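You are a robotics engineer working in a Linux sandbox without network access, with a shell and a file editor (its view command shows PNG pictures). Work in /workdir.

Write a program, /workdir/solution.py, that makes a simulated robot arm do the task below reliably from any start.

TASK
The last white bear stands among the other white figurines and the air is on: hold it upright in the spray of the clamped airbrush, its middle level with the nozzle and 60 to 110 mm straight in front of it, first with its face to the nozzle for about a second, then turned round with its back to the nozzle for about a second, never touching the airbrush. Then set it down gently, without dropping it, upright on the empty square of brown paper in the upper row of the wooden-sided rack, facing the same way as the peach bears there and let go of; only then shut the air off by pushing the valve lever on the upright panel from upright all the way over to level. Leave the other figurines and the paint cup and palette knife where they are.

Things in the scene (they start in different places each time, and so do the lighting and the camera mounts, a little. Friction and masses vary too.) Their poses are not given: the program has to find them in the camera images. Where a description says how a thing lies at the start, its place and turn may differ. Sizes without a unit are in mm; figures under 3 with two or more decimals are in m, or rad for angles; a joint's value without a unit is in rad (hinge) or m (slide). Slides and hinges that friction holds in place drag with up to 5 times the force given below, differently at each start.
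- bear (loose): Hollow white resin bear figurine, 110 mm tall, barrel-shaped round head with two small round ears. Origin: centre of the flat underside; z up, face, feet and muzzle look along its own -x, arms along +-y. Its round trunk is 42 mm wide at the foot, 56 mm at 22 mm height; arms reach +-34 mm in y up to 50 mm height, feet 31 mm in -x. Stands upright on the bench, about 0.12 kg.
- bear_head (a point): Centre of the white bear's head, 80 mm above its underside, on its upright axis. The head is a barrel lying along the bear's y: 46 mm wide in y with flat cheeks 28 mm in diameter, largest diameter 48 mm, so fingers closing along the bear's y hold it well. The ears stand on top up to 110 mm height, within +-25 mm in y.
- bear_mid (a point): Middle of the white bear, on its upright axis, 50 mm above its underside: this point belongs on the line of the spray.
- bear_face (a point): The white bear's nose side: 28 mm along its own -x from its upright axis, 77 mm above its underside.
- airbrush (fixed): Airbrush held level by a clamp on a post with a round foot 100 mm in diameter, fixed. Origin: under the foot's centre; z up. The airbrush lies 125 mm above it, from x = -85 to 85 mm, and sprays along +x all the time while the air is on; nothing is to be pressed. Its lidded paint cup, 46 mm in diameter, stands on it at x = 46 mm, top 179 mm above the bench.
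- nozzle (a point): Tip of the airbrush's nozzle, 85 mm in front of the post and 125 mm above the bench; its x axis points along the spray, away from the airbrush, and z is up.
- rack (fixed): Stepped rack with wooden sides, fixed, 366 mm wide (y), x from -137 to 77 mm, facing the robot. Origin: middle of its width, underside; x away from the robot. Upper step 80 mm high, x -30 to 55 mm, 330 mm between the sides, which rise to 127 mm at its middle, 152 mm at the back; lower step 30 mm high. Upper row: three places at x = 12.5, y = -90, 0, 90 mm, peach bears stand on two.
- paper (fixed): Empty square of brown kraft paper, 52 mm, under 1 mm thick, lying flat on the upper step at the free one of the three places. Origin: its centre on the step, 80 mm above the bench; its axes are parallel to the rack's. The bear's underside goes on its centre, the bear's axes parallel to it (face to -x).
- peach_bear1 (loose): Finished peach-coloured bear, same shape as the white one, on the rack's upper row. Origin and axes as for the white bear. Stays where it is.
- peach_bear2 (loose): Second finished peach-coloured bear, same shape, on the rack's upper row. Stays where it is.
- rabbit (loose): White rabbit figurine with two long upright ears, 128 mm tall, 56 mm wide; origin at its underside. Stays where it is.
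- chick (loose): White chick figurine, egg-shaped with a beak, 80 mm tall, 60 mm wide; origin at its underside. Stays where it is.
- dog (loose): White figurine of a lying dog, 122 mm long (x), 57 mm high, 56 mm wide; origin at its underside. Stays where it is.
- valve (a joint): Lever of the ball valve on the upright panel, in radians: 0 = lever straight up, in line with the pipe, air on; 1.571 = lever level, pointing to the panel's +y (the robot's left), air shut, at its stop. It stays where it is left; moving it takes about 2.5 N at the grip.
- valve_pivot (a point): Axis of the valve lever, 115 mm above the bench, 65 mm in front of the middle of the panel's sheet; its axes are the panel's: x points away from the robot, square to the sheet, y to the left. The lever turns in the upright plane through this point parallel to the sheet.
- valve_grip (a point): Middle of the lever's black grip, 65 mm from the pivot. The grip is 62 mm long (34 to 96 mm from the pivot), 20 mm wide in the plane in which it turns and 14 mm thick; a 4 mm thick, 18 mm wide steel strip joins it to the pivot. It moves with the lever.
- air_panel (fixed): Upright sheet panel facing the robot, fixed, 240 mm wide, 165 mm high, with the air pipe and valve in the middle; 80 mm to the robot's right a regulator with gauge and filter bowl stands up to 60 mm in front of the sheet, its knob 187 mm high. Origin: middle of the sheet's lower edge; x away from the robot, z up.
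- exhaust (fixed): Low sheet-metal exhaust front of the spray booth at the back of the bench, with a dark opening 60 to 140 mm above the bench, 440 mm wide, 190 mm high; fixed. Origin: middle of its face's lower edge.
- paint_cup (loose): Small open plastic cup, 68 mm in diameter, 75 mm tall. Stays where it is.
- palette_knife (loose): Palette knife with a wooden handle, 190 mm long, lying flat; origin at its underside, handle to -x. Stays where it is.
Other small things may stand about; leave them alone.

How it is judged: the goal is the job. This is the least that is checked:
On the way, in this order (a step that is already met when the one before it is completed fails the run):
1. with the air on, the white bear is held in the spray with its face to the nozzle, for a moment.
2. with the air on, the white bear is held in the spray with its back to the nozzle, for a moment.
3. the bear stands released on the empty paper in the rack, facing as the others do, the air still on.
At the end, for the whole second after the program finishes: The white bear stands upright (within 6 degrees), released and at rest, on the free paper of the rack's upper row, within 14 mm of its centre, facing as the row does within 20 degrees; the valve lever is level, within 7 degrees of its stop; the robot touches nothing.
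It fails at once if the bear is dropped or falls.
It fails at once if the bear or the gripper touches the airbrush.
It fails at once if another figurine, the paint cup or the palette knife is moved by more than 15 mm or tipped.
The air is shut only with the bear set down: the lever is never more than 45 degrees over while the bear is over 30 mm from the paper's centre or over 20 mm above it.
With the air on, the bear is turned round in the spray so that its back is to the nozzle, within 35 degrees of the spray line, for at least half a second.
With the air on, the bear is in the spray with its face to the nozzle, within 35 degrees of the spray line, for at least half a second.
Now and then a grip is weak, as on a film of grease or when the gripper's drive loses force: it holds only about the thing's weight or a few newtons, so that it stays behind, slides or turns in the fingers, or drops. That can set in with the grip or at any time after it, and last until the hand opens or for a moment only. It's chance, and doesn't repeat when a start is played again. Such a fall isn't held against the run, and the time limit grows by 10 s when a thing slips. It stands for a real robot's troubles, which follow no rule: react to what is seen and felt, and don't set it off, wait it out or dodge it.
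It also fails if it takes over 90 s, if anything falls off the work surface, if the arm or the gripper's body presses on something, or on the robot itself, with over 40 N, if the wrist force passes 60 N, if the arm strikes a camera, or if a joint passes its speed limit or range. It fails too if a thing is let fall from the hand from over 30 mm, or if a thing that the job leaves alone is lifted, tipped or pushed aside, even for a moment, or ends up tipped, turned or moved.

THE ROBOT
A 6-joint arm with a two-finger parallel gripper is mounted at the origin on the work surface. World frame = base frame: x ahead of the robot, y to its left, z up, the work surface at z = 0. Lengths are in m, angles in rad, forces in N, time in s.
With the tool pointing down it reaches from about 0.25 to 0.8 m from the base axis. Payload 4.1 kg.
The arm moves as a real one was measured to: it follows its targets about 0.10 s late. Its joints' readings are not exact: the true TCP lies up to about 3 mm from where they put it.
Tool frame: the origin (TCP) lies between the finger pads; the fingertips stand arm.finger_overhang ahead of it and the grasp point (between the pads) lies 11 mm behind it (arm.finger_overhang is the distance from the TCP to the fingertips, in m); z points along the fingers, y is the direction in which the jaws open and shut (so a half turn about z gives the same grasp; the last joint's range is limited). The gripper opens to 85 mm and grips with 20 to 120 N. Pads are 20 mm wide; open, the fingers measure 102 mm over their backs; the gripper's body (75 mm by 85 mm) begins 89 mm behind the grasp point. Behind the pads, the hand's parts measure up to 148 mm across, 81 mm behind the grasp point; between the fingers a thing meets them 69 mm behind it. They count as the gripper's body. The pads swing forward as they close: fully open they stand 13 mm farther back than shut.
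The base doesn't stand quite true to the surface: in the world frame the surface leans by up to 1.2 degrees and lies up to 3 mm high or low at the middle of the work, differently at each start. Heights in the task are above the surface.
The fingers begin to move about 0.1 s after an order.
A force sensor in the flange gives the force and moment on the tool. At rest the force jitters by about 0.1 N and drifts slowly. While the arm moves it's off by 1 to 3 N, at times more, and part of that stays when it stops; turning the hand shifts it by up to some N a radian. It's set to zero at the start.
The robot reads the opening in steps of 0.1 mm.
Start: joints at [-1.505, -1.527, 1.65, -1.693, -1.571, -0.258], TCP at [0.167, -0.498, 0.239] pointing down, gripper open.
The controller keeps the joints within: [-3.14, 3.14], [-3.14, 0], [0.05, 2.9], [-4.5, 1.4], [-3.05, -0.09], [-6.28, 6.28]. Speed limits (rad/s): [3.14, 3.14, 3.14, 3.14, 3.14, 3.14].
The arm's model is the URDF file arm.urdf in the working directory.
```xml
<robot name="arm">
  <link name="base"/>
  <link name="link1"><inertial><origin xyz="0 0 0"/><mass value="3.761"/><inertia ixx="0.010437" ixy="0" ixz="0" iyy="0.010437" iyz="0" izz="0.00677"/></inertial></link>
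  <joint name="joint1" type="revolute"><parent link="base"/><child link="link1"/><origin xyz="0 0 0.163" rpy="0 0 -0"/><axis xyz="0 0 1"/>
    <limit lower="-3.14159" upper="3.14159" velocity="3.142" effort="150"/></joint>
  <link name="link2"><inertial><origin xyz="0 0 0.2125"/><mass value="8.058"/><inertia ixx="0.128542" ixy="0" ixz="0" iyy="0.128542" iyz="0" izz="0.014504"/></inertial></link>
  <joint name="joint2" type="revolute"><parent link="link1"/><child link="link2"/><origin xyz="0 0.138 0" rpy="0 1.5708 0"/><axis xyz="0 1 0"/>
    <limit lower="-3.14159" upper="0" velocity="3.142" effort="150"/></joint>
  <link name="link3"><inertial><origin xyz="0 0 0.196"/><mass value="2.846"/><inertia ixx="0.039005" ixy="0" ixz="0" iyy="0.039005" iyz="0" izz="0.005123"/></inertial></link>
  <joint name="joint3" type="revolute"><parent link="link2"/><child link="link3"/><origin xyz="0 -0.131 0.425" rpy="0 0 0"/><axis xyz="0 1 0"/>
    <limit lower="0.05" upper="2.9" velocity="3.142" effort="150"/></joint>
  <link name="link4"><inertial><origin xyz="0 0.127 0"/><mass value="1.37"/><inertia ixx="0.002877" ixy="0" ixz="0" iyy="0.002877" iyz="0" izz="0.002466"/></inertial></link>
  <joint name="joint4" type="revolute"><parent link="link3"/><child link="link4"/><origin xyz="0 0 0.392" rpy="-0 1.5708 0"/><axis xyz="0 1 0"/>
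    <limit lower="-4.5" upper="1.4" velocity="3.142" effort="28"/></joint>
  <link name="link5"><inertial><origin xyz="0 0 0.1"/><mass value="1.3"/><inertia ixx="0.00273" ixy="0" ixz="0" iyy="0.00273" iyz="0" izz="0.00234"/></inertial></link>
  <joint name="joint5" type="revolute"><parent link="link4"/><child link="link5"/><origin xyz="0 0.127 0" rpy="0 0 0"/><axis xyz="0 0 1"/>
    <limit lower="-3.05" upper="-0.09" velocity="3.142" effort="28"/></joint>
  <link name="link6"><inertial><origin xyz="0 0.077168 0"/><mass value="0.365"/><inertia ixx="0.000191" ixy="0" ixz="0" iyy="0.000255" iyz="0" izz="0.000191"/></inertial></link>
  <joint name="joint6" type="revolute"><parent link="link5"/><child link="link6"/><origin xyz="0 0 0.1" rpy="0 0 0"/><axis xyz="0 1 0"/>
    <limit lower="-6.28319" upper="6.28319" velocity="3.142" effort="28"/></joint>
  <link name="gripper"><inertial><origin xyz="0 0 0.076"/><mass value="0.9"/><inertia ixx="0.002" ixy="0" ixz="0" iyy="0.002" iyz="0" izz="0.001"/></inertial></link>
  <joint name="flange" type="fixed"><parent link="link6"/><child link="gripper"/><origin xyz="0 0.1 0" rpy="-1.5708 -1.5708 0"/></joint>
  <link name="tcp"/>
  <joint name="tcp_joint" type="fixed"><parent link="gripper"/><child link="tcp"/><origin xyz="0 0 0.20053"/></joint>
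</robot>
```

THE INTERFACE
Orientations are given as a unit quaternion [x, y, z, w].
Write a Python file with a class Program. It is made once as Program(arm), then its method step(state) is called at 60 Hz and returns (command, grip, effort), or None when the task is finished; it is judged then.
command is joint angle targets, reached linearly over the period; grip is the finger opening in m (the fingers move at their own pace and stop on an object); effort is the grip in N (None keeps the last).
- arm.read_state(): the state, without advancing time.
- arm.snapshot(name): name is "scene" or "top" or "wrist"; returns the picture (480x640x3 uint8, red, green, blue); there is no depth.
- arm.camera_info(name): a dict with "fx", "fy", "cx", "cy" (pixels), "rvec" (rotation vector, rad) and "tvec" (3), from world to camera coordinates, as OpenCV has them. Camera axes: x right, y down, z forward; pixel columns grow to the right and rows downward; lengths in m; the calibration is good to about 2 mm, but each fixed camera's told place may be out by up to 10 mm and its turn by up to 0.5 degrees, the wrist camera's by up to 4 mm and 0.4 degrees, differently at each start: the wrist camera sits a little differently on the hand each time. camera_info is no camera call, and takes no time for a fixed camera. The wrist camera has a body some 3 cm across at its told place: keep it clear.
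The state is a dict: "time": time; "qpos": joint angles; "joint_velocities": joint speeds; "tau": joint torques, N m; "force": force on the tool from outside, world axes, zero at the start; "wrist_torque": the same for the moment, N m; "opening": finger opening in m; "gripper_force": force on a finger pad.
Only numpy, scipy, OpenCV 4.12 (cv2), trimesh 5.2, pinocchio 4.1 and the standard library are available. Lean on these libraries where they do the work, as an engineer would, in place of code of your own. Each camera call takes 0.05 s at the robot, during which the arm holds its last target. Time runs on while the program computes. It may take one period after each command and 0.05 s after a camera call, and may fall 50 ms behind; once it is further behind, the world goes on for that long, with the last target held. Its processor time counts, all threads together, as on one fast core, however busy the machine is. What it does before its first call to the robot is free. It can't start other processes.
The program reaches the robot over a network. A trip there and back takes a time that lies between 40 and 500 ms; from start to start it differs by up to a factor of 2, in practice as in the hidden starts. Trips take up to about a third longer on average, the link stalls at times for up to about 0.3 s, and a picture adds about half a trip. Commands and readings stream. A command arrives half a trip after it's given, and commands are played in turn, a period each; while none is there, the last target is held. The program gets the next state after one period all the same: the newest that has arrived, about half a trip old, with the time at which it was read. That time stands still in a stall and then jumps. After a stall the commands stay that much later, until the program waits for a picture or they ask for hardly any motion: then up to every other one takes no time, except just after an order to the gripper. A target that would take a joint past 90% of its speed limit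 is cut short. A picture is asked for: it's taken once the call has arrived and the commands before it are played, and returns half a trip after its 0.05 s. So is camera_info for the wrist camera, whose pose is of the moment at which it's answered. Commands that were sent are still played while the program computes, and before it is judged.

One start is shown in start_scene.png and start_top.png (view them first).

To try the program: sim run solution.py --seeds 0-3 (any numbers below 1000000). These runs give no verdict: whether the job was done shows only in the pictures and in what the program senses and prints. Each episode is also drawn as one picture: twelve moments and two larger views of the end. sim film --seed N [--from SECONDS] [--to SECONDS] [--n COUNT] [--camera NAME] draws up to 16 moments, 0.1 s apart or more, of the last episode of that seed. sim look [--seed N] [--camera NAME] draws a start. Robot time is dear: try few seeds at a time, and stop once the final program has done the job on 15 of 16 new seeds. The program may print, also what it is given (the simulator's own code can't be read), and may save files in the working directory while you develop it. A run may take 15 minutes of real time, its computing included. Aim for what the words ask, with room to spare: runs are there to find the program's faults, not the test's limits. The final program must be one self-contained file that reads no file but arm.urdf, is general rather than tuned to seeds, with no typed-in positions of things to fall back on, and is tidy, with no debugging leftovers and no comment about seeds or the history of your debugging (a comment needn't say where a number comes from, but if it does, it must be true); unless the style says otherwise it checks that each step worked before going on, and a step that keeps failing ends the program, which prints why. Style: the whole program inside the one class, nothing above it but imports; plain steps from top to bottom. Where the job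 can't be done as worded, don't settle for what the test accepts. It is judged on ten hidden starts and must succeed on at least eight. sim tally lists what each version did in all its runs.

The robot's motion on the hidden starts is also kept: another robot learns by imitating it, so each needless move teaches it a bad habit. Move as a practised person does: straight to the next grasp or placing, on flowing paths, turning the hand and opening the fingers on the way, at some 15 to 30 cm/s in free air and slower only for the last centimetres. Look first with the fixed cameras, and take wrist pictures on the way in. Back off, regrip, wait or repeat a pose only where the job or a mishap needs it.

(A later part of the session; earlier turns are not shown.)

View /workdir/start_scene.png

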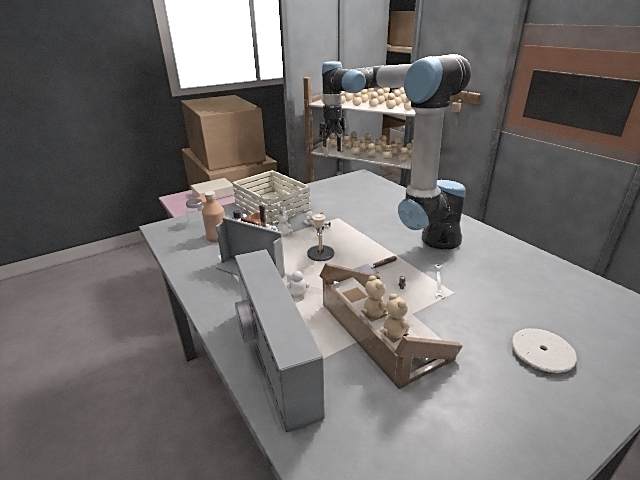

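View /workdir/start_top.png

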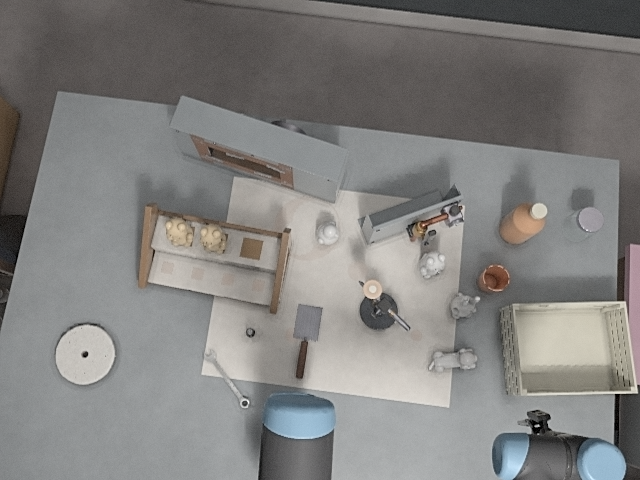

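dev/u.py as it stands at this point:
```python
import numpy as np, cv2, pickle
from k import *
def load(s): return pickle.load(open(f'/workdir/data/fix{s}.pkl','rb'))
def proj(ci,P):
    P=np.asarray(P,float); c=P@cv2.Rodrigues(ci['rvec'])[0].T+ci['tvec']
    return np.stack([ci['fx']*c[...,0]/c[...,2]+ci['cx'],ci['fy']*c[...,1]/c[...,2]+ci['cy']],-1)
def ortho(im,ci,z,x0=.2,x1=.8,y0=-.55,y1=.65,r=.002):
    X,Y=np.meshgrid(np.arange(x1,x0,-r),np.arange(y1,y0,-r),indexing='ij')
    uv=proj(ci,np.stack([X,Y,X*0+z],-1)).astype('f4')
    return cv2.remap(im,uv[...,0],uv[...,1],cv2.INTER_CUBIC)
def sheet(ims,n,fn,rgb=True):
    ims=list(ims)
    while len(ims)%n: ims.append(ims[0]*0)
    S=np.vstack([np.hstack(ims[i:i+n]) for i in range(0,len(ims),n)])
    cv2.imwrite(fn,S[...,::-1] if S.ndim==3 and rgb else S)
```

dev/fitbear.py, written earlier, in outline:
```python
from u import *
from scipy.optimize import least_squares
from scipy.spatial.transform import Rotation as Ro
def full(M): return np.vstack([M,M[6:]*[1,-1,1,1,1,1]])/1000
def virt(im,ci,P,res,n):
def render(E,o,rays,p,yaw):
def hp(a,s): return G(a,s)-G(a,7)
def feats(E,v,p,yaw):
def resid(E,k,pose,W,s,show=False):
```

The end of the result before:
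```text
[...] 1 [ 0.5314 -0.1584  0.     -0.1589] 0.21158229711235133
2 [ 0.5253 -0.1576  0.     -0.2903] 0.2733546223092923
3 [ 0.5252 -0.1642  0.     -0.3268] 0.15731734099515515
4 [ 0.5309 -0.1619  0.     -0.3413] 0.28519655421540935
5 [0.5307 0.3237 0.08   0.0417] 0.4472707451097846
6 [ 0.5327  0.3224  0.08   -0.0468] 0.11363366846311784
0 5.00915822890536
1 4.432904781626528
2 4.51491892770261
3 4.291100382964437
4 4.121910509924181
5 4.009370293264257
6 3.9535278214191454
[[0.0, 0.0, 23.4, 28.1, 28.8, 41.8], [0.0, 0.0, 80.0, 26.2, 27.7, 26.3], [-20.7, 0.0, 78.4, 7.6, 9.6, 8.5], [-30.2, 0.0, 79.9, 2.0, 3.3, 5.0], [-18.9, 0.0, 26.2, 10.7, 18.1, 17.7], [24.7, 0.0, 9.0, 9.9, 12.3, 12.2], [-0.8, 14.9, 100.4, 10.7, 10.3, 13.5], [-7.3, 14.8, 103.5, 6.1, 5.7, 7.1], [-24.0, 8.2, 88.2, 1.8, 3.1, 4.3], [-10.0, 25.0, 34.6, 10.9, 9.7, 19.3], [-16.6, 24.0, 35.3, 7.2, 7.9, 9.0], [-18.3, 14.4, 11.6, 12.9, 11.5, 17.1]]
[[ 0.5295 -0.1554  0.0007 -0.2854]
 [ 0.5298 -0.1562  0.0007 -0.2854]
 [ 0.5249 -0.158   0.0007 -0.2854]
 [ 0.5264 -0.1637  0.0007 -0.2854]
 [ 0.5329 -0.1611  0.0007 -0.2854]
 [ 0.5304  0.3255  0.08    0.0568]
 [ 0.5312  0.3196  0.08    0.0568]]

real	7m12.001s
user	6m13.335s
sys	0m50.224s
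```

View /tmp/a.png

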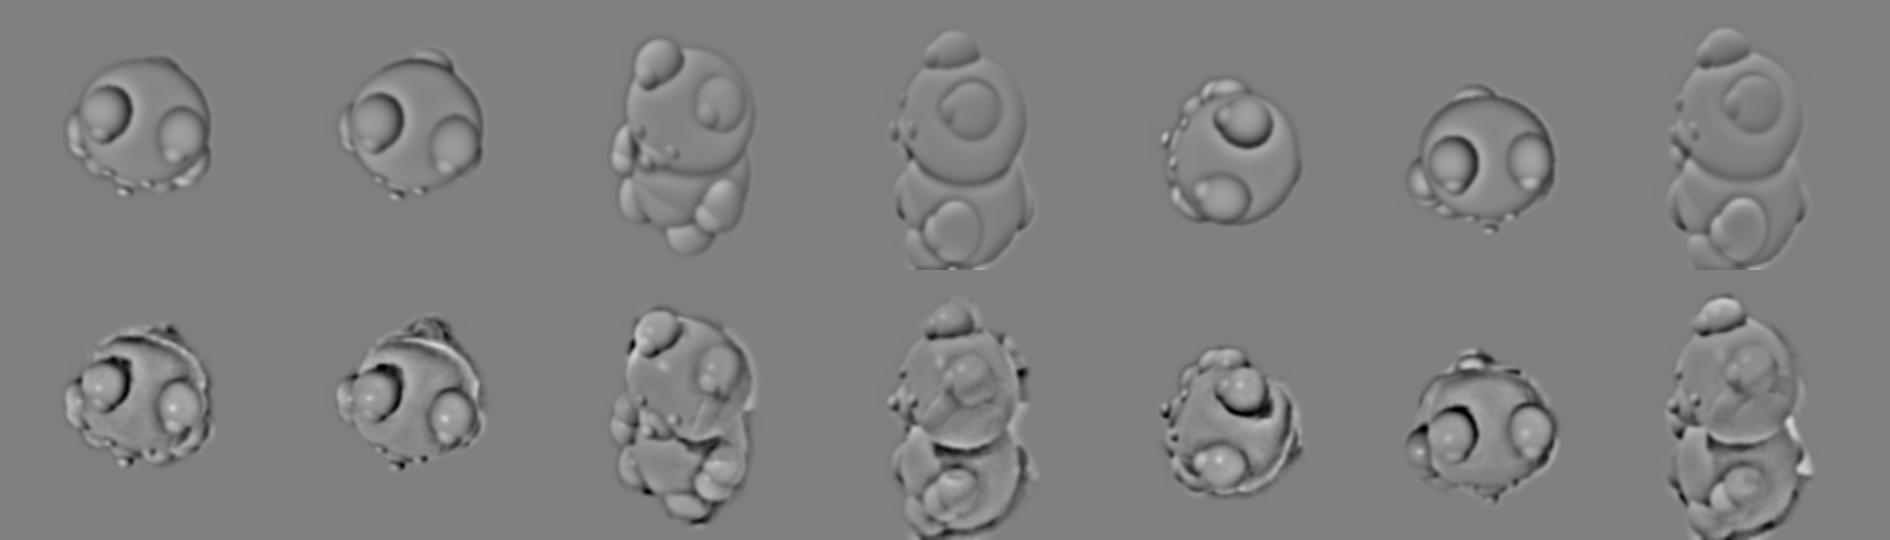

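```bash
cd /workdir/dev; python3 -c "
from u import *
S=pickle.load(open('../data/scan0.pkl','rb'))
def z(i,x,y,w,h,f):
    p=cv2.resize(S[i][0][y:y+h,x:x+w],None,fx=f,fy=f,interpolation=cv2.INTER_CUBIC)
    return (255*(p/255.)**.7*1.1).clip(0,255).astype('u1')
sheet([z(4,140,0,330,200,3),z(3,140,30,330,200,3),z(7,150,20,330,200,3),z(9,150,60,330,200,3)],2,'/tmp/a.png')
sheet([z(10,0,40,490,290,2),z(11,60,40,490,290,2),z(0,0,190,490,290,2),z(0,150,190,490,290,2)],2,'/tmp/b.png')
"
```

View /tmp/a.png

View /tmp/b.png

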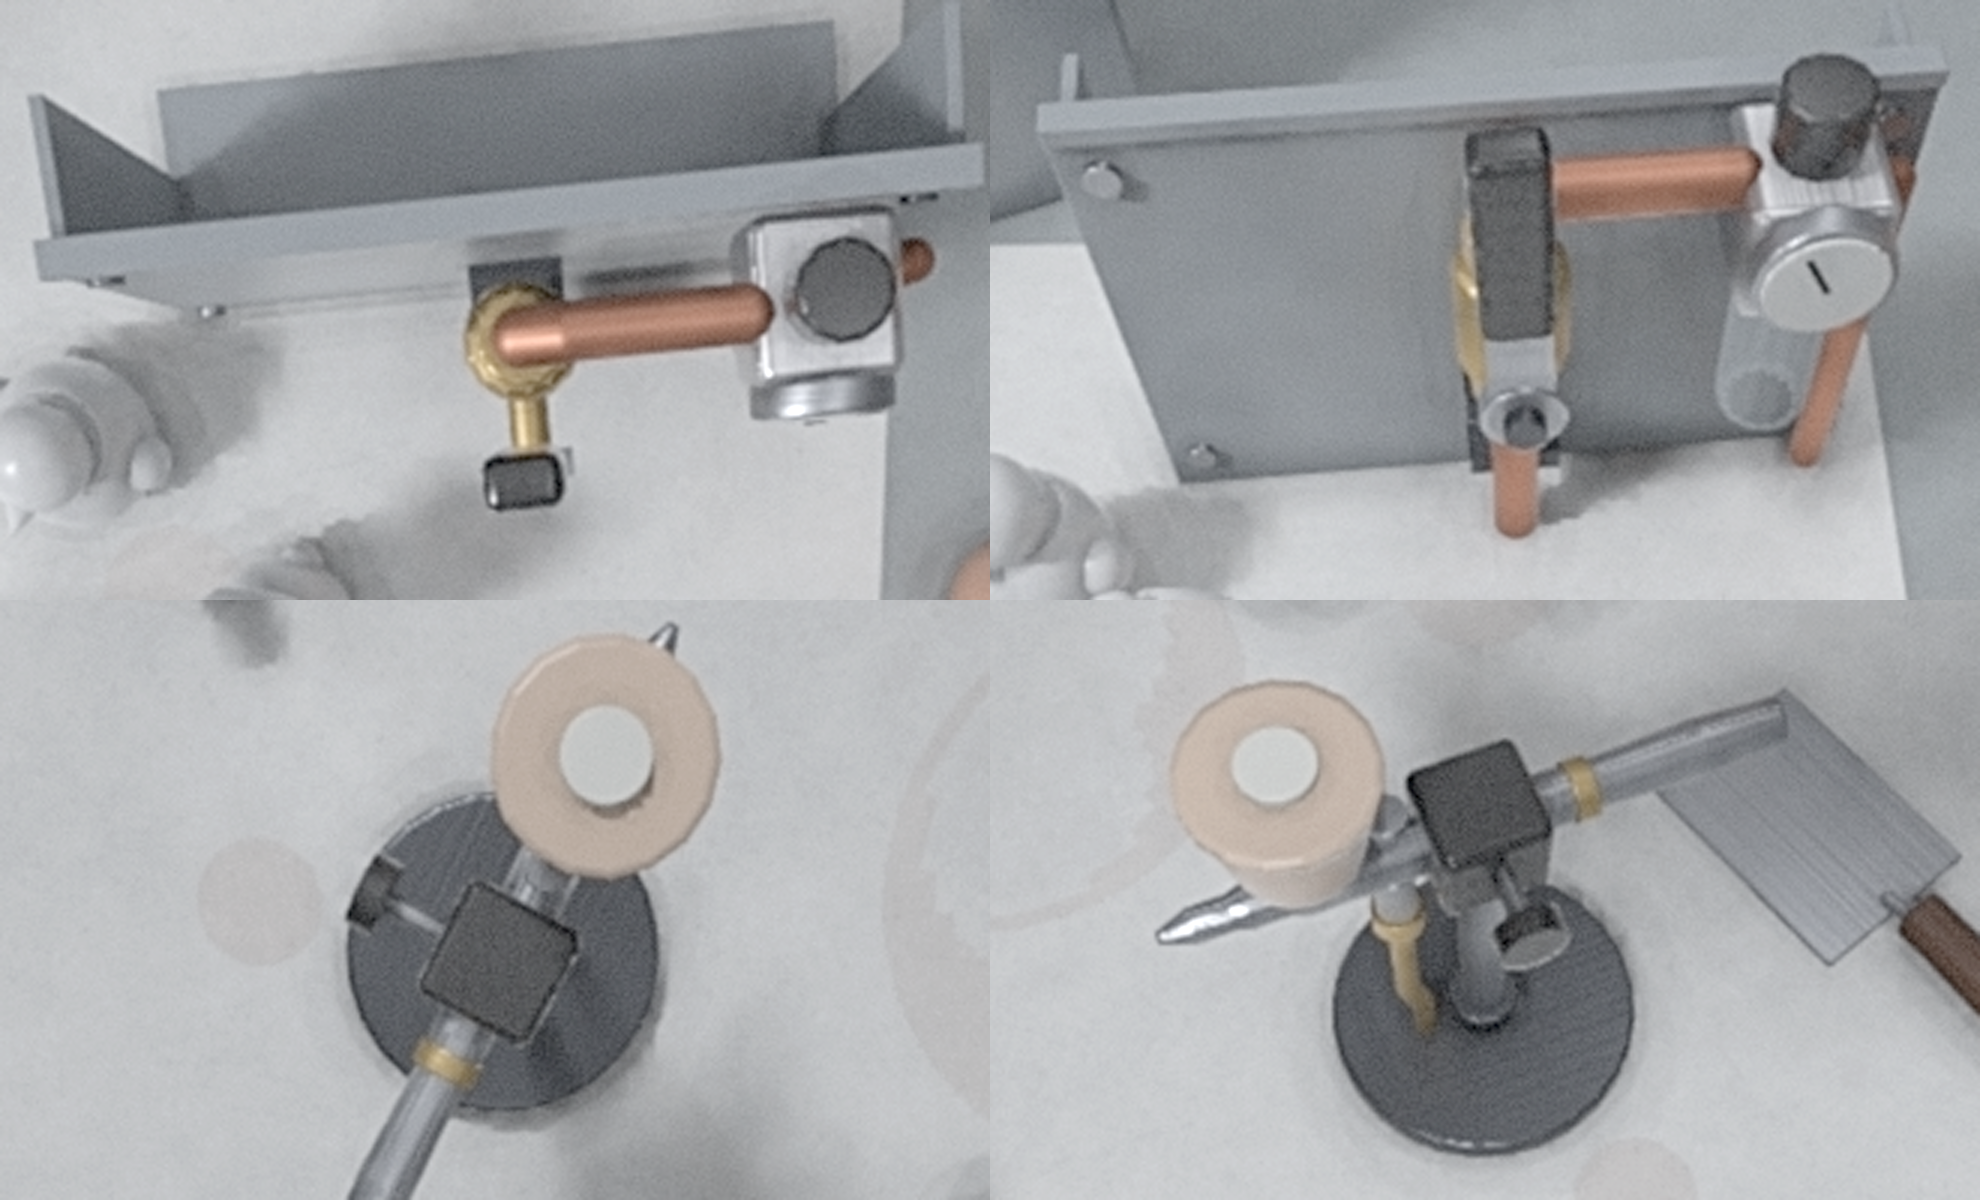

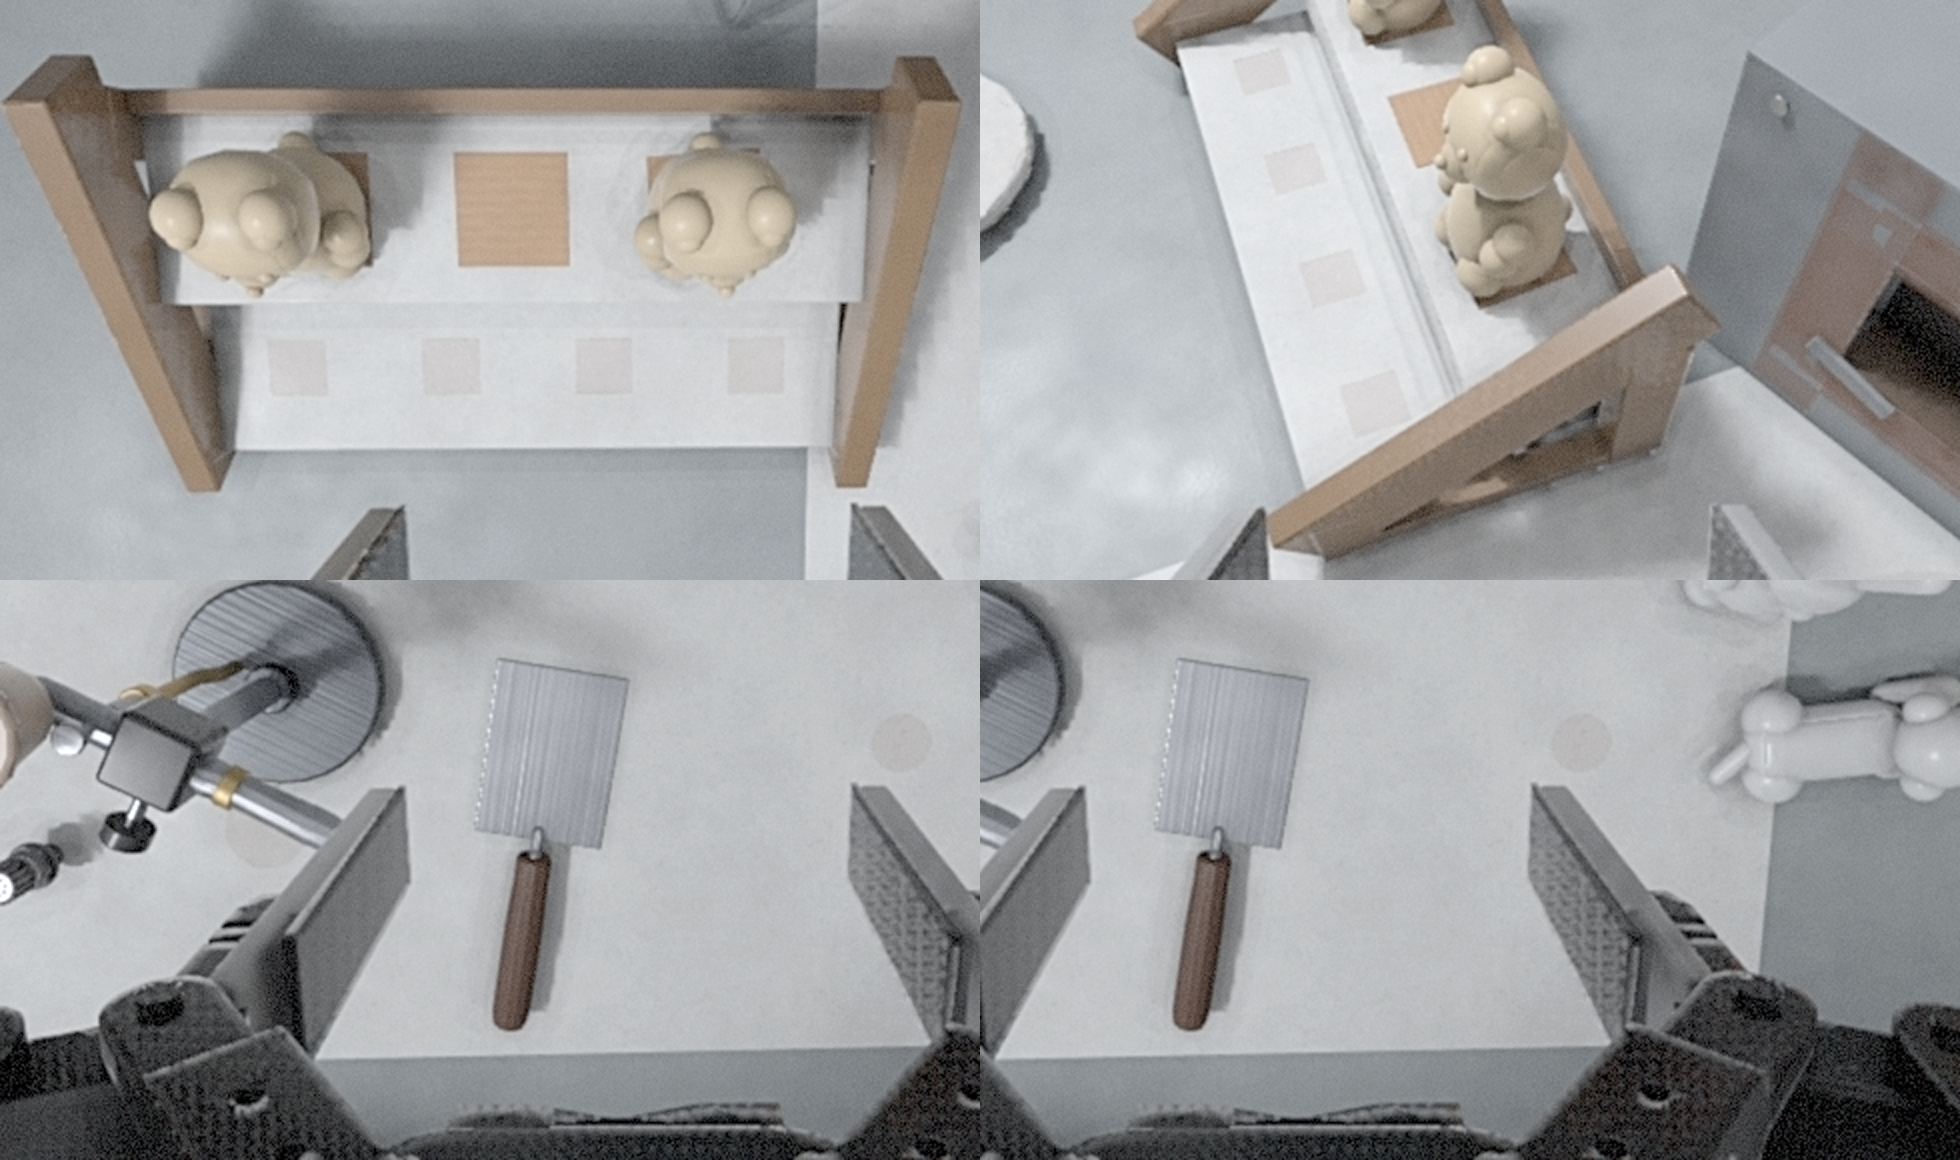

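```bash
cd /workdir/dev; cat > tri.py <<'E'
from u import *
from scipy.optimize import least_squares
S=pickle.load(open('../data/scan0.pkl','rb'))
ci=S[0][1];X=np.linalg.inv(fk(S[0][2]))@cam(ci['rvec'],ci['tvec'])
def pj(C,P):
    c=(np.array(P)-C[:3,3])@C[:3,:3];return c[...,:2]/c[...,2:]*ci['fx']+[ci['cx'],ci['cy']]
h=.0427
P=np.array([[.011,-h,-.005],[-.011,-h,-.005],[.011,h,-.005],[-.011,h,-.005],[.011,-h,-.0425],[.011,h,-.0425]])
uv=np.array([[201.7,292.7],[204.7,339.7],[426.2,291.7],[424.7,337.7],[145.7,368.7],[477.7,368.7]])
print(pj(X,P))
def f(x):
    C=X.copy();C[:3,3]+=x[:3];Q=P.copy();Q[:,0]*=1+x[3];Q[4:,2]+=x[4];return (pj(C,Q)-uv).ravel()
r=least_squares(f,np.zeros(5));print(r.x,r.fun);X[:3,3]+=r.x[:3]
C=[fk(s[2])@X for s in S]
off={4:(140,0,3,0,0),3:(140,30,3,990,0),7:(150,20,3,0,600),9:(150,60,3,990,600),10:(0,40,2,0,0),11:(60,40,2,980,0),0:(0,190,2,0,580)}
def px(i,u,v):
    x,y,f,a,b=off[i];return np.array([x+(u-a+.5)/f-.5,y+(v-b+.5)/f-.5])
def tri(*o):
    r=least_squares(lambda P:np.concatenate([pj(C[i],P)-px(i,u,v) for i,u,v in o]),[.5,0,.1]);return r.x,abs(r.fun).max()
def onz(i,u,v,z):
    p=px(i,u,v);d=C[i][:3,:3]@[(p[0]-ci['cx'])/ci['fx'],(p[1]-ci['cy'])/ci['fx'],1];return C[i][:3,3]+d*(z-C[i][2,3])/d[2]
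def loc(P,o,a): d=P-o;return (1000*np.array([d[0]*np.cos(a)+d[1]*np.sin(a),-d[0]*np.sin(a)+d[1]*np.cos(a),d[2]])).round(1)
lev,e=tri((4,523,483),(3,1507,147));print('lever',lev,e)
a,e1=tri((4,35,243),(3,1040,104));b,e2=tri((4,980,143),(3,1937,46));print(a,b,e1,e2)
yaw=np.arctan2(*(a-b)[1::-1])-np.pi/2;o=lev+[.065*np.cos(yaw),.065*np.sin(yaw),-.211];print(o,yaw)
for n,p in [('backL',a),('backR',b),('frontL',tri((4,40,281),(3,1040,122))[0]),('frontR',tri((4,980,185),(3,1948,72))[0]),('knob',tri((4,845,289),(3,1830,88))[0]),('knobedge',onz(4,895,289,o[2]+.187)),
  ('pipeR',tri((4,768,310),(3,1757,172))[0]),('gussL',tri((4,36,96),(3,1071,56))[0]),('regFL',tri((4,762,378),(3,1757,215))[0]),('regBL',tri((4,760,220),(3,1742,108))[0])]: print(n,loc(p,o,yaw))
for n,u,v,z in [('pipe1',570,308,.158),('pipe2',570,360,.158),('pipe3',750,285,.158),('pipe4',750,338,.158),('pipeL',497,340,.158),('regFR',900,370,.163),('regBR',893,210,.163),('gauge',820,416,.14),('gussR',950,5,.165),('footL',160,92,.003),('footR',833,22,.003)]:print(n,loc(onz(4,u,v,o[2]+z),o,yaw))
print('airbrush')
k,e=tri((7,607,754),(9,1274,765));c,e2=tri((7,499,962),(9,1479,803));n,e3=tri((7,673,625),(9,1158,938));print(k,c,n,e,e2,e3)
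yaw=np.arctan2(*(k-c)[1::-1]);o=k-[.046*np.cos(yaw),.046*np.sin(yaw),.179]
for nm,p in [('c',c),('n',n),('lid',tri((7,606,756),(9,1277,775))[0]),('foot',tri((7,503,951),(9,1484,1012))[0]),('ring',tri((7,447,1062),(9,1580,787))[0]),('screw',tri((7,372,892),(9,1530,935))[0])]:print(nm,loc(p,o,yaw))
for nm,u,v,z in [('kn',653,754,.179),('lid',719,756,.173),('c1',473,880,c[2]-o[2]),('c2',581,935,c[2]-o[2]),('c3',525,1045,c[2]-o[2]),('c4',418,985,c[2]-o[2]),('t1',412,1075,.125),('t2',458,1100,.125),('t3',350,1195,.125),('t4',398,1195,.125)]:print(nm,loc(onz(7,u,v,z+o[2]),o,yaw))
print('rack')
p,e=tri((10,455,152),(11,1460,80));p2,e2=tri((10,457,266),(11,1388,96));print(p,p2,e,e2)
z=p2[2];Q=np.array([onz(10,u,v,z) for u,v in[(455,152),(568,153),(569,266),(457,266)]]);print(Q)
a,b=onz(10,175,304,z),onz(10,862,302,z);yaw=np.arctan2(*(a-b)[1::-1])-np.pi/2;o=Q.mean(0)-[.0125*np.cos(yaw),.0125*np.sin(yaw),.08];print(o,yaw,loc(a,o,yaw),loc(b,o,yaw))
for nm,ob in [('topout',((10,959,99),(11,1690,292))),('topin',((10,917,98),(11,1672,264))),('frout',((10,868,486),(11,1272,546))),('frin',((10,836,486),(11,1268,517))),('backout',((10,936,58),(11,1719,322))),('Lfrin',((10,220,490),(11,1140,38))),('lowL',((10,237,450),(11,1177,45)))]:
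    p,e=tri(*ob);print(nm,loc(p,o,yaw),e)
for nm,u,v,z in [('rail',500,89,.11),('rail',500,112,.11),('rail',500,89,.10),('rail',500,112,.10),('low',500,449,.03),('Ltop',4,100,.152),('Ltop',46,99,.152),('Lfr',188,490,.05),('Lfr',220,490,.05)]:print(nm,loc(onz(10,u,v,z+o[2]),o,yaw))
E
python3 tri.py
```

```text
[[200.1309 277.6301]
 [203.3067 330.9998]
 [422.0203 277.6993]
 [419.4115 331.0747]
 [169.7528 313.2729]
 [446.6894 313.3657]]
[ 0.0033 -0.0015  0.0033 -0.1406 -0.023 ] [ 0.7886 -0.2889  0.5061 -1.055   0.8308  0.7833 -0.0596  1.0221 -0.8667 -0.2179 -0.5223 -0.0946]
lever [ 0.595  -0.2464  0.2076] 0.676754506555028
[ 0.6525 -0.123   0.167 ] [ 0.6766 -0.3606  0.1649] 0.3465315701948555 0.17919583511678638
[ 0.6596 -0.2399 -0.0034] 0.10120148574481536
backL [  4.7 117.  170.4]
backR [   4.7 -121.8  168.3]
frontL [ -4.8 116.1 173. ]
frontR [  -5.4 -121.9  168.4]
knob [-27.9 -82.6 186.6]
knobedge [-29.2 -94.7 187. ]
pipeR [-29.8 -67.4 162.2]
gussL [ 42.7 115.8 153.1]
regFL [-46.8 -64.2 164.7]
regBL [ -7.6 -66.8 163.2]
pipe1 [-23.9 -16.3 158. ]
pipe2 [-37. -15. 158.]
pipe3 [-22.9 -63.8 158. ]
pipe4 [-36.2 -62.9 158. ]
pipeL [-30.    3.7 158. ]
regFR [ -48.4 -100.7  163. ]
regBR [  -8.5 -100.8  163. ]
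gauge [-58.7 -83.4 140. ]
gussR [  37.8 -116.6  165. ]
footL [ 73.6 118.4   3. ]
footR [  72.4 -120.9    3. ]
airbrush
[0.4524 0.0611 0.1801] [0.4306 0.0208 0.1365] [0.4703 0.0956 0.1265] 5.482621528635889 4.572091706824324 5.21191872203994
c [  0.2   0.  135.4]
n [ 84.8   0.6 125.4]
lid [ 46.    0.  175.2]
foot [1.6 1.2 6.5]
ring [-26.9  -0.  126.3]
screw [  0.1  33.9 126.9]
kn [ 47.7  -6.9 179. ]
lid [ 54.5 -18.9 173. ]
c1 [ 10.8  15.  135.4]
c2 [ 11.8 -12.7 135.4]
c3 [-16.5 -13.4 135.4]
c4 [-16.2  15.2 135.4]
t1 [-36.5   7.  125. ]
t2 [-36.6  -5.7 125. ]
t3 [-70.1   6.9 125. ]
t4 [-64.5  -3.6 125. ]
rack
[0.5556 0.4487 0.0709] [0.507  0.4471 0.0771] 6.155880500138835 0.22873713320490197
[[0.5598 0.4456 0.0771]
 [0.5593 0.3931 0.0771]
 [0.5072 0.3935 0.0771]
 [0.5072 0.447  0.0771]]
[ 0.5209  0.4198 -0.0029] 0.002867899977399224 [-31.4 164.   80. ] [ -31.4 -166.9   80. ]
topout [  54.9 -184.5  150.7] 1.3111203153030146
topin [  55.3 -168.6  148.5] 1.7817523634723784
frout [-138.9 -184.2   37.9] 1.3116057041241902
frin [-138.5 -167.6   34.7] 0.10884564926192297
backout [  74.6 -184.3  117.4] 0.7245468565385522
Lfrin [-138.5  171.9   36.7] 0.6007465427967702
lowL [-117.4  162.3   32.6] 0.016428927710819607
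rail [ 63.9  -0.6 110. ]
rail [ 54.5  -0.2 110. ]
rail [ 64.9   0.9 100. ]
rail [ 55.3   1.2 100. ]
low [-118.   18.   30.]
Ltop [ 56.4 185.8 152. ]
Ltop [ 56.7 169.5 152. ]
Lfr [-134.8  183.1   50. ]
Lfr [-134.8  165.9   50. ]
```

```bash
cd /workdir/dev; cat > z.py <<'E'
from u import *
from fitbear import virt,S
o=[]
for i,P in [(k,(.48,-.352,.06)) for k in (0,2,3,4,6)]+[(k,(.598,-.09,.04)) for k in (0,2,3,5,6)]:
    p=virt(S[i][0],S[i][1],np.array(P),.0004,380)[0].astype(float)
    p=np.clip((p-60)*2,0,255).astype('u1')
    for z in range(0,131,20):
        C=cam(S[i][1]['rvec'],S[i][1]['tvec']);oo=C[:3,3];zz=P-oo;d=np.linalg.norm(zz);zz/=d;x=np.cross(C[:3,1],zz);x/=np.linalg.norm(x);y=np.cross(zz,x)
        v=np.array([P[0],P[1],z/1000])-oo;cv2.circle(p,(int(190+v@x/(v@zz)*d/.0004),int(190+v@y/(v@zz)*d/.0004)),2,(255,0,0),-1)
    o.append(p)
sheet(o,5,'/tmp/a.png')
E
python3 z.py
```

View /tmp/a.png

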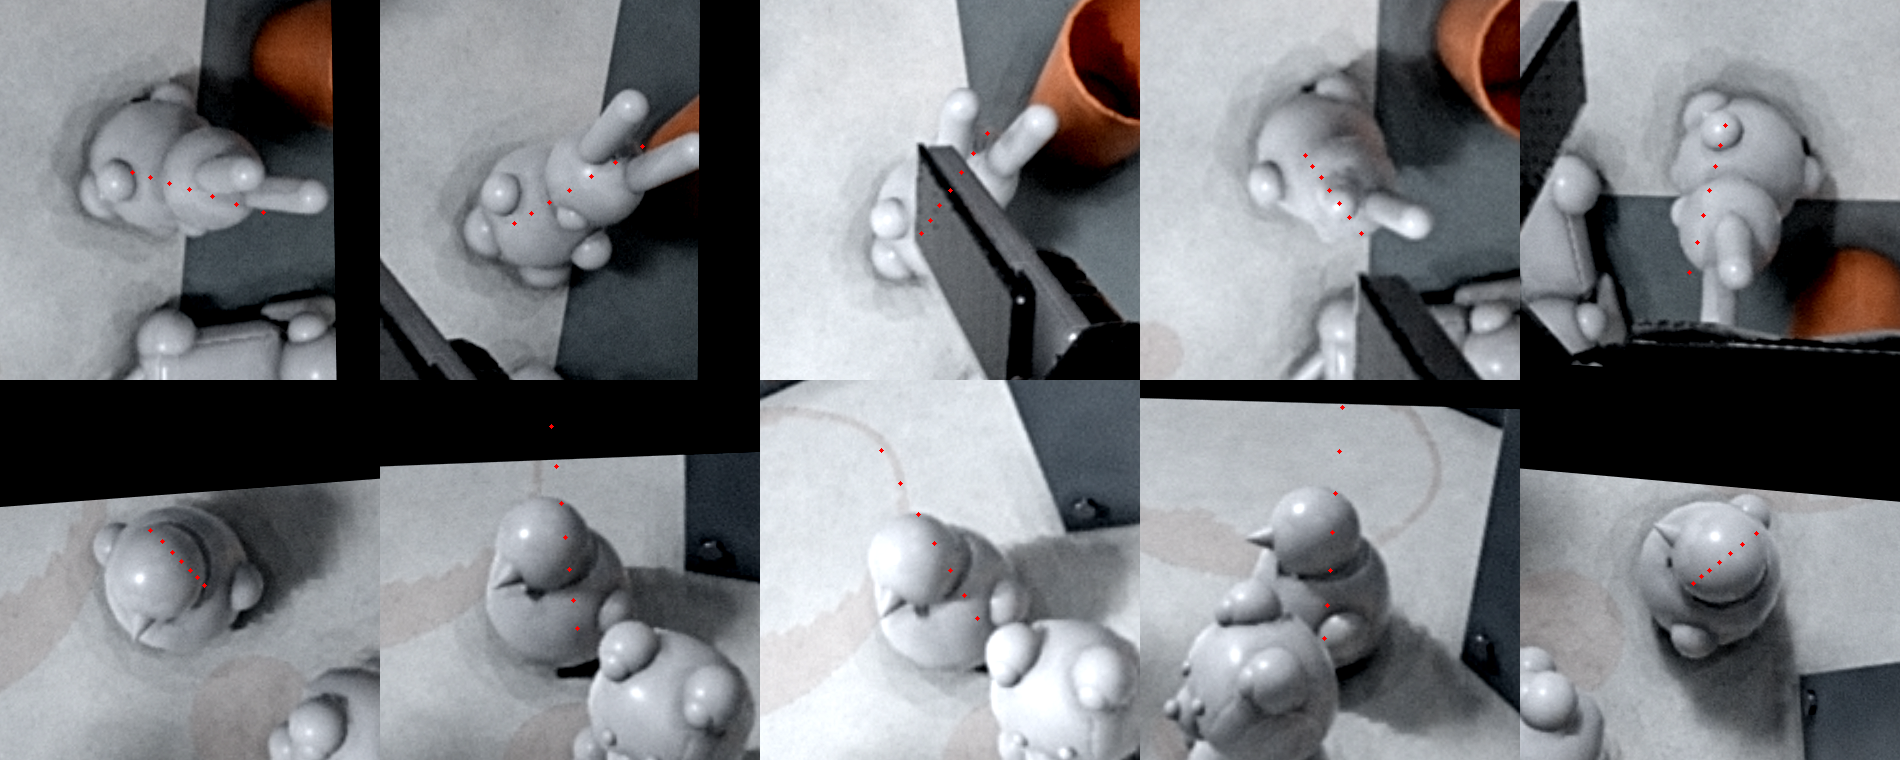

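```bash
cd /workdir/dev; cat > eng.py <<'E'
import itertools, cv2, numpy as np
from types import SimpleNamespace
from scipy.spatial.transform import Rotation
class Eng:
    def __init__(self):
        self.build_models()
    @staticmethod
    def lumps(middle, paired):
        paired=np.array(paired,float)
        return np.vstack([middle,paired,paired*[1,-1,1,1,1,1]])/1000
    @staticmethod
    def wire(*lines, spacing=4):
        pts,tan=[],[]
        for line in lines:
            for a,b in itertools.pairwise(np.array(line,float)):
                n=max(1,round(np.linalg.norm(b-a)/spacing))
                pts+=[a+(b-a)*(i+.5)/n for i in range(n)];tan+=[(b-a)/np.linalg.norm(b-a)]*n
        return np.array(pts)/1000,np.array(tan)
    def build_models(self):
        ring=lambda x,y,z,r:[(x+r*np.cos(a),y+r*np.sin(a),z) for a in np.linspace(0,2*np.pi,2*round(r)+1)]
        rect=lambda x0,x1,y0,y1,z:[(x0,y0,z),(x1,y0,z),(x1,y1,z),(x0,y1,z),(x0,y0,z)]
        self.bear=self.lumps([[0,0,22,28,28,33],[0,0,80,24,25,24],[-20,0,76,7,10,7],[-28,0,79,2.5,2.5,2.5],[-18,0,26,10,17,18],[28,0,14,7,7,7]],
            [[0,15.5,101,9.5,9.5,9.5],[-6.5,15.5,101,5,5,5],[-22,8.5,87,2.2,2.2,2.2],[-8,25,37,10,9,13],[-16,24,32,7,7,7],[-20,14,9,11,10,9]])
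        self.rabbit=self.lumps([[0,0,26,26,26,32],[0,0,70,18,18,18],[-17,0,68,5,6,5],[27,0,14,8,8,8]],
            [[2,10,92,6,6,14],[3,14,108,6.5,6.5,14],[4,17,121,6.5,6.5,7],[-12,21,36,8,8,8],[-17,15,7,13,9,7]])
        self.chick=self.lumps([[0,0,26,28,28,28],[-2,0,63,17,17,17],[-21,0,62,7,3,3]],[[3,26,30,10,7,12]])
        self.airbrush=self.wire(ring(0,0,6,50),ring(46,0,174,21),ring(46,0,179,7.5),rect(-14,14,-14,14,138),
            [(-18,6.5,125),(-85,5.5,125),(-85,-5.5,125),(-18,-6.5,125)],spacing=2)
        self.panel=self.wire(rect(-5,5,-120,120,169),[(-23.5,0,156),(-23.5,-60,156)],[(-36.5,0,156),(-36.5,-60,156)],
            rect(-48,-8,-98,-62,163),ring(-28,-80,187,12),rect(-72,-58,-10,10,209))
        side=lambda y:[(-137,y,37),(55,y,150),(76,y,118)]
        self.rack=self.wire(*[side(y) for y in(-183,-165,165,183)],[(55,-165,105),(55,165,105)],[(65,-165,105),(65,165,105)],
            [(-30,-165,80),(-30,165,80)],[(-117,-165,31),(-117,165,31)],[(-137,165,37),(-137,183,37)],[(-137,-165,37),(-137,-183,37)],spacing=8)
        self.paper=self.wire(rect(-26,26,-26,26,0),spacing=3)
    def view(self,image,info):
        rot=Rotation.from_rotvec(info['rvec']).as_matrix()
        v=SimpleNamespace(image=image,rot=rot,eye=-rot.T@info['tvec'],focal=np.array([info['fx'],info['fy']]),centre=np.array([info['cx'],info['cy']]))
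        blur=lambda a,s:cv2.GaussianBlur(a,(0,0),s)
        soft=blur(image.astype(np.float32),.6)
        gx,gy=(cv2.Scharr(soft,-1,*d,scale=1/32) for d in((1,0),(0,1)))
        xx,yy,xy=(cv2.transform(a,np.full((1,3),1/3)) for a in(gx*gx,gy*gy,gx*gy))
        f=cv2.merge([yy-xx,-2*xy])/(blur(xx+yy,2)+4)[...,None]
        v.fine=blur(f,.6);v.coarse=blur(f,1.5)
        return v
    @staticmethod
    def pixels(v,p):
        c=(p-v.eye)@v.rot.T
        return c[...,:2]/c[...,2:]*v.focal+v.centre
    @staticmethod
    def point_at(v,px,z):
        ray=np.append((px-v.centre)/v.focal,1)@v.rot
        return v.eye+ray*(z-v.eye[2])/ray[2]
    @staticmethod
    def turn(yaw): return Rotation.from_rotvec([0,0,yaw]).as_matrix()
    def outline(self,model,eye):
        if isinstance(model,tuple): return model
        c,r=model[:,:3],model[:,3:]
        n=np.ceil(r.mean(1)*2*np.pi/.0025).astype(int)
        k=np.repeat(np.arange(len(n)),n);ang=np.concatenate([np.arange(m)*2*np.pi/m for m in n])[:,None]
        e=(eye-c)/r;d=np.linalg.norm(e,axis=1)[:,None];w=e/d
        a=np.cross(w,[.6,.8,0]);a/=np.linalg.norm(a,axis=1)[:,None];b=np.cross(w,a)
        P=c[k]+r[k]*(w[k]/d[k]+np.sqrt(1-d[k]**-2)*(a[k]*np.cos(ang)+b[k]*np.sin(ang)))
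        T=r[k]*(b[k]*np.cos(ang)-a[k]*np.sin(ang))
        rel=(P[:,None]-c)/r;ray=(eye-P)[:,None]/r
        t=np.maximum(-(rel*ray).sum(2)/(ray*ray).sum(2),0)
        seen=(((rel+t[...,None]*ray)**2).sum(2)>.98).all(1)&(P[:,2]>0)
        return P[seen],T[seen]/np.linalg.norm(T[seen],axis=1)[:,None]
    def match(self,v,field,model,places,rot):
        mid=places.mean(0)
        P,T=self.outline(model,(v.eye-mid)@rot);P=P@rot.T
        d=self.pixels(v,mid+P+T@rot.T*1e-3)-self.pixels(v,mid+P);a=2*np.arctan2(d[:,1],d[:,0])
        w=np.linalg.norm(d,axis=1);w/=w.sum()
        uv=self.pixels(v,places[:,None]+P).astype(np.float32)
        s=cv2.remap(field,uv,None,cv2.INTER_LINEAR)
        return s[...,0]@(w*np.cos(a))+s[...,1]@(w*np.sin(a))
    def search(self,v,model,place,reach,yaws,anchor=(0,0,0)):
        step=1.5*np.linalg.norm(place-v.eye)/v.focal[0]
        g=np.arange(-round(reach/step),round(reach/step)+1)*step
        grid=np.array([(x,y,0) for x in g for y in g]);best=(-np.inf,)
        for yaw in yaws:
            R=self.turn(yaw);pl=place+grid-R@anchor
            s=self.match(v,v.coarse,model,pl,R);i=s.argmax()
            if s[i]>best[0]:best=s[i],pl[i],yaw
        return best
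    def refine(self,v,model,place,yaw,depth=False,size=.04):
        step=np.linalg.norm(place-v.eye)/v.focal[0]
        ray=(place+[0,0,.08]-v.eye);ray/=abs(ray[2])
        moves=np.array(list(itertools.product((0,-1,1),(0,-1,1),(0,-1,1) if depth else (0,))))@np.array([[1,0,0],[0,1,0],ray*3])
        for it in range(25):
            pl=place+moves*step;yaws=yaw+np.array([0,-1,1])*step/size
            s=np.array([self.match(v,v.fine,model,pl,self.turn(y)) for y in yaws]);i,j=np.unravel_index(s.argmax(),s.shape)
            place,yaw=pl[j],yaws[i]
            if i==j==0:
                step/=2
                if step<2e-4:break
        return s.max(),place,yaw
    def draw(self,v,im,model,place,yaw,f=1,col=(255,0,0)):
        R=self.turn(yaw);P,_=self.outline(model,(v.eye-place)@R)
        for p in (self.pixels(v,place+P@R.T)+.5)*f-.5: cv2.circle(im,tuple(np.round(p*16).astype(int)),8,col,-1,cv2.LINE_AA,4)
E
cat > t1.py <<'E'
from u import *
from eng import *
import time
e=Eng();o=[]
for s in range(24):
    im,ci=load(s)['top'];f=cv2.GaussianBlur(im.astype('f4'),(0,0),.8)
    warm=(f[...,0]-f[...,2])/(f.sum(2)+30)
    g=np.log(f.mean(2)+10);hp=abs(g-cv2.GaussianBlur(g,(0,0),2))
    o.append(np.dstack([np.clip(warm*1500,0,255),np.clip(hp*3000,0,255),(warm>.045)*255])[150:400,50:550].astype('u1'))
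sheet(o[12:],4,'/tmp/a.png')
E
python3 t1.py
```

View /tmp/a.png

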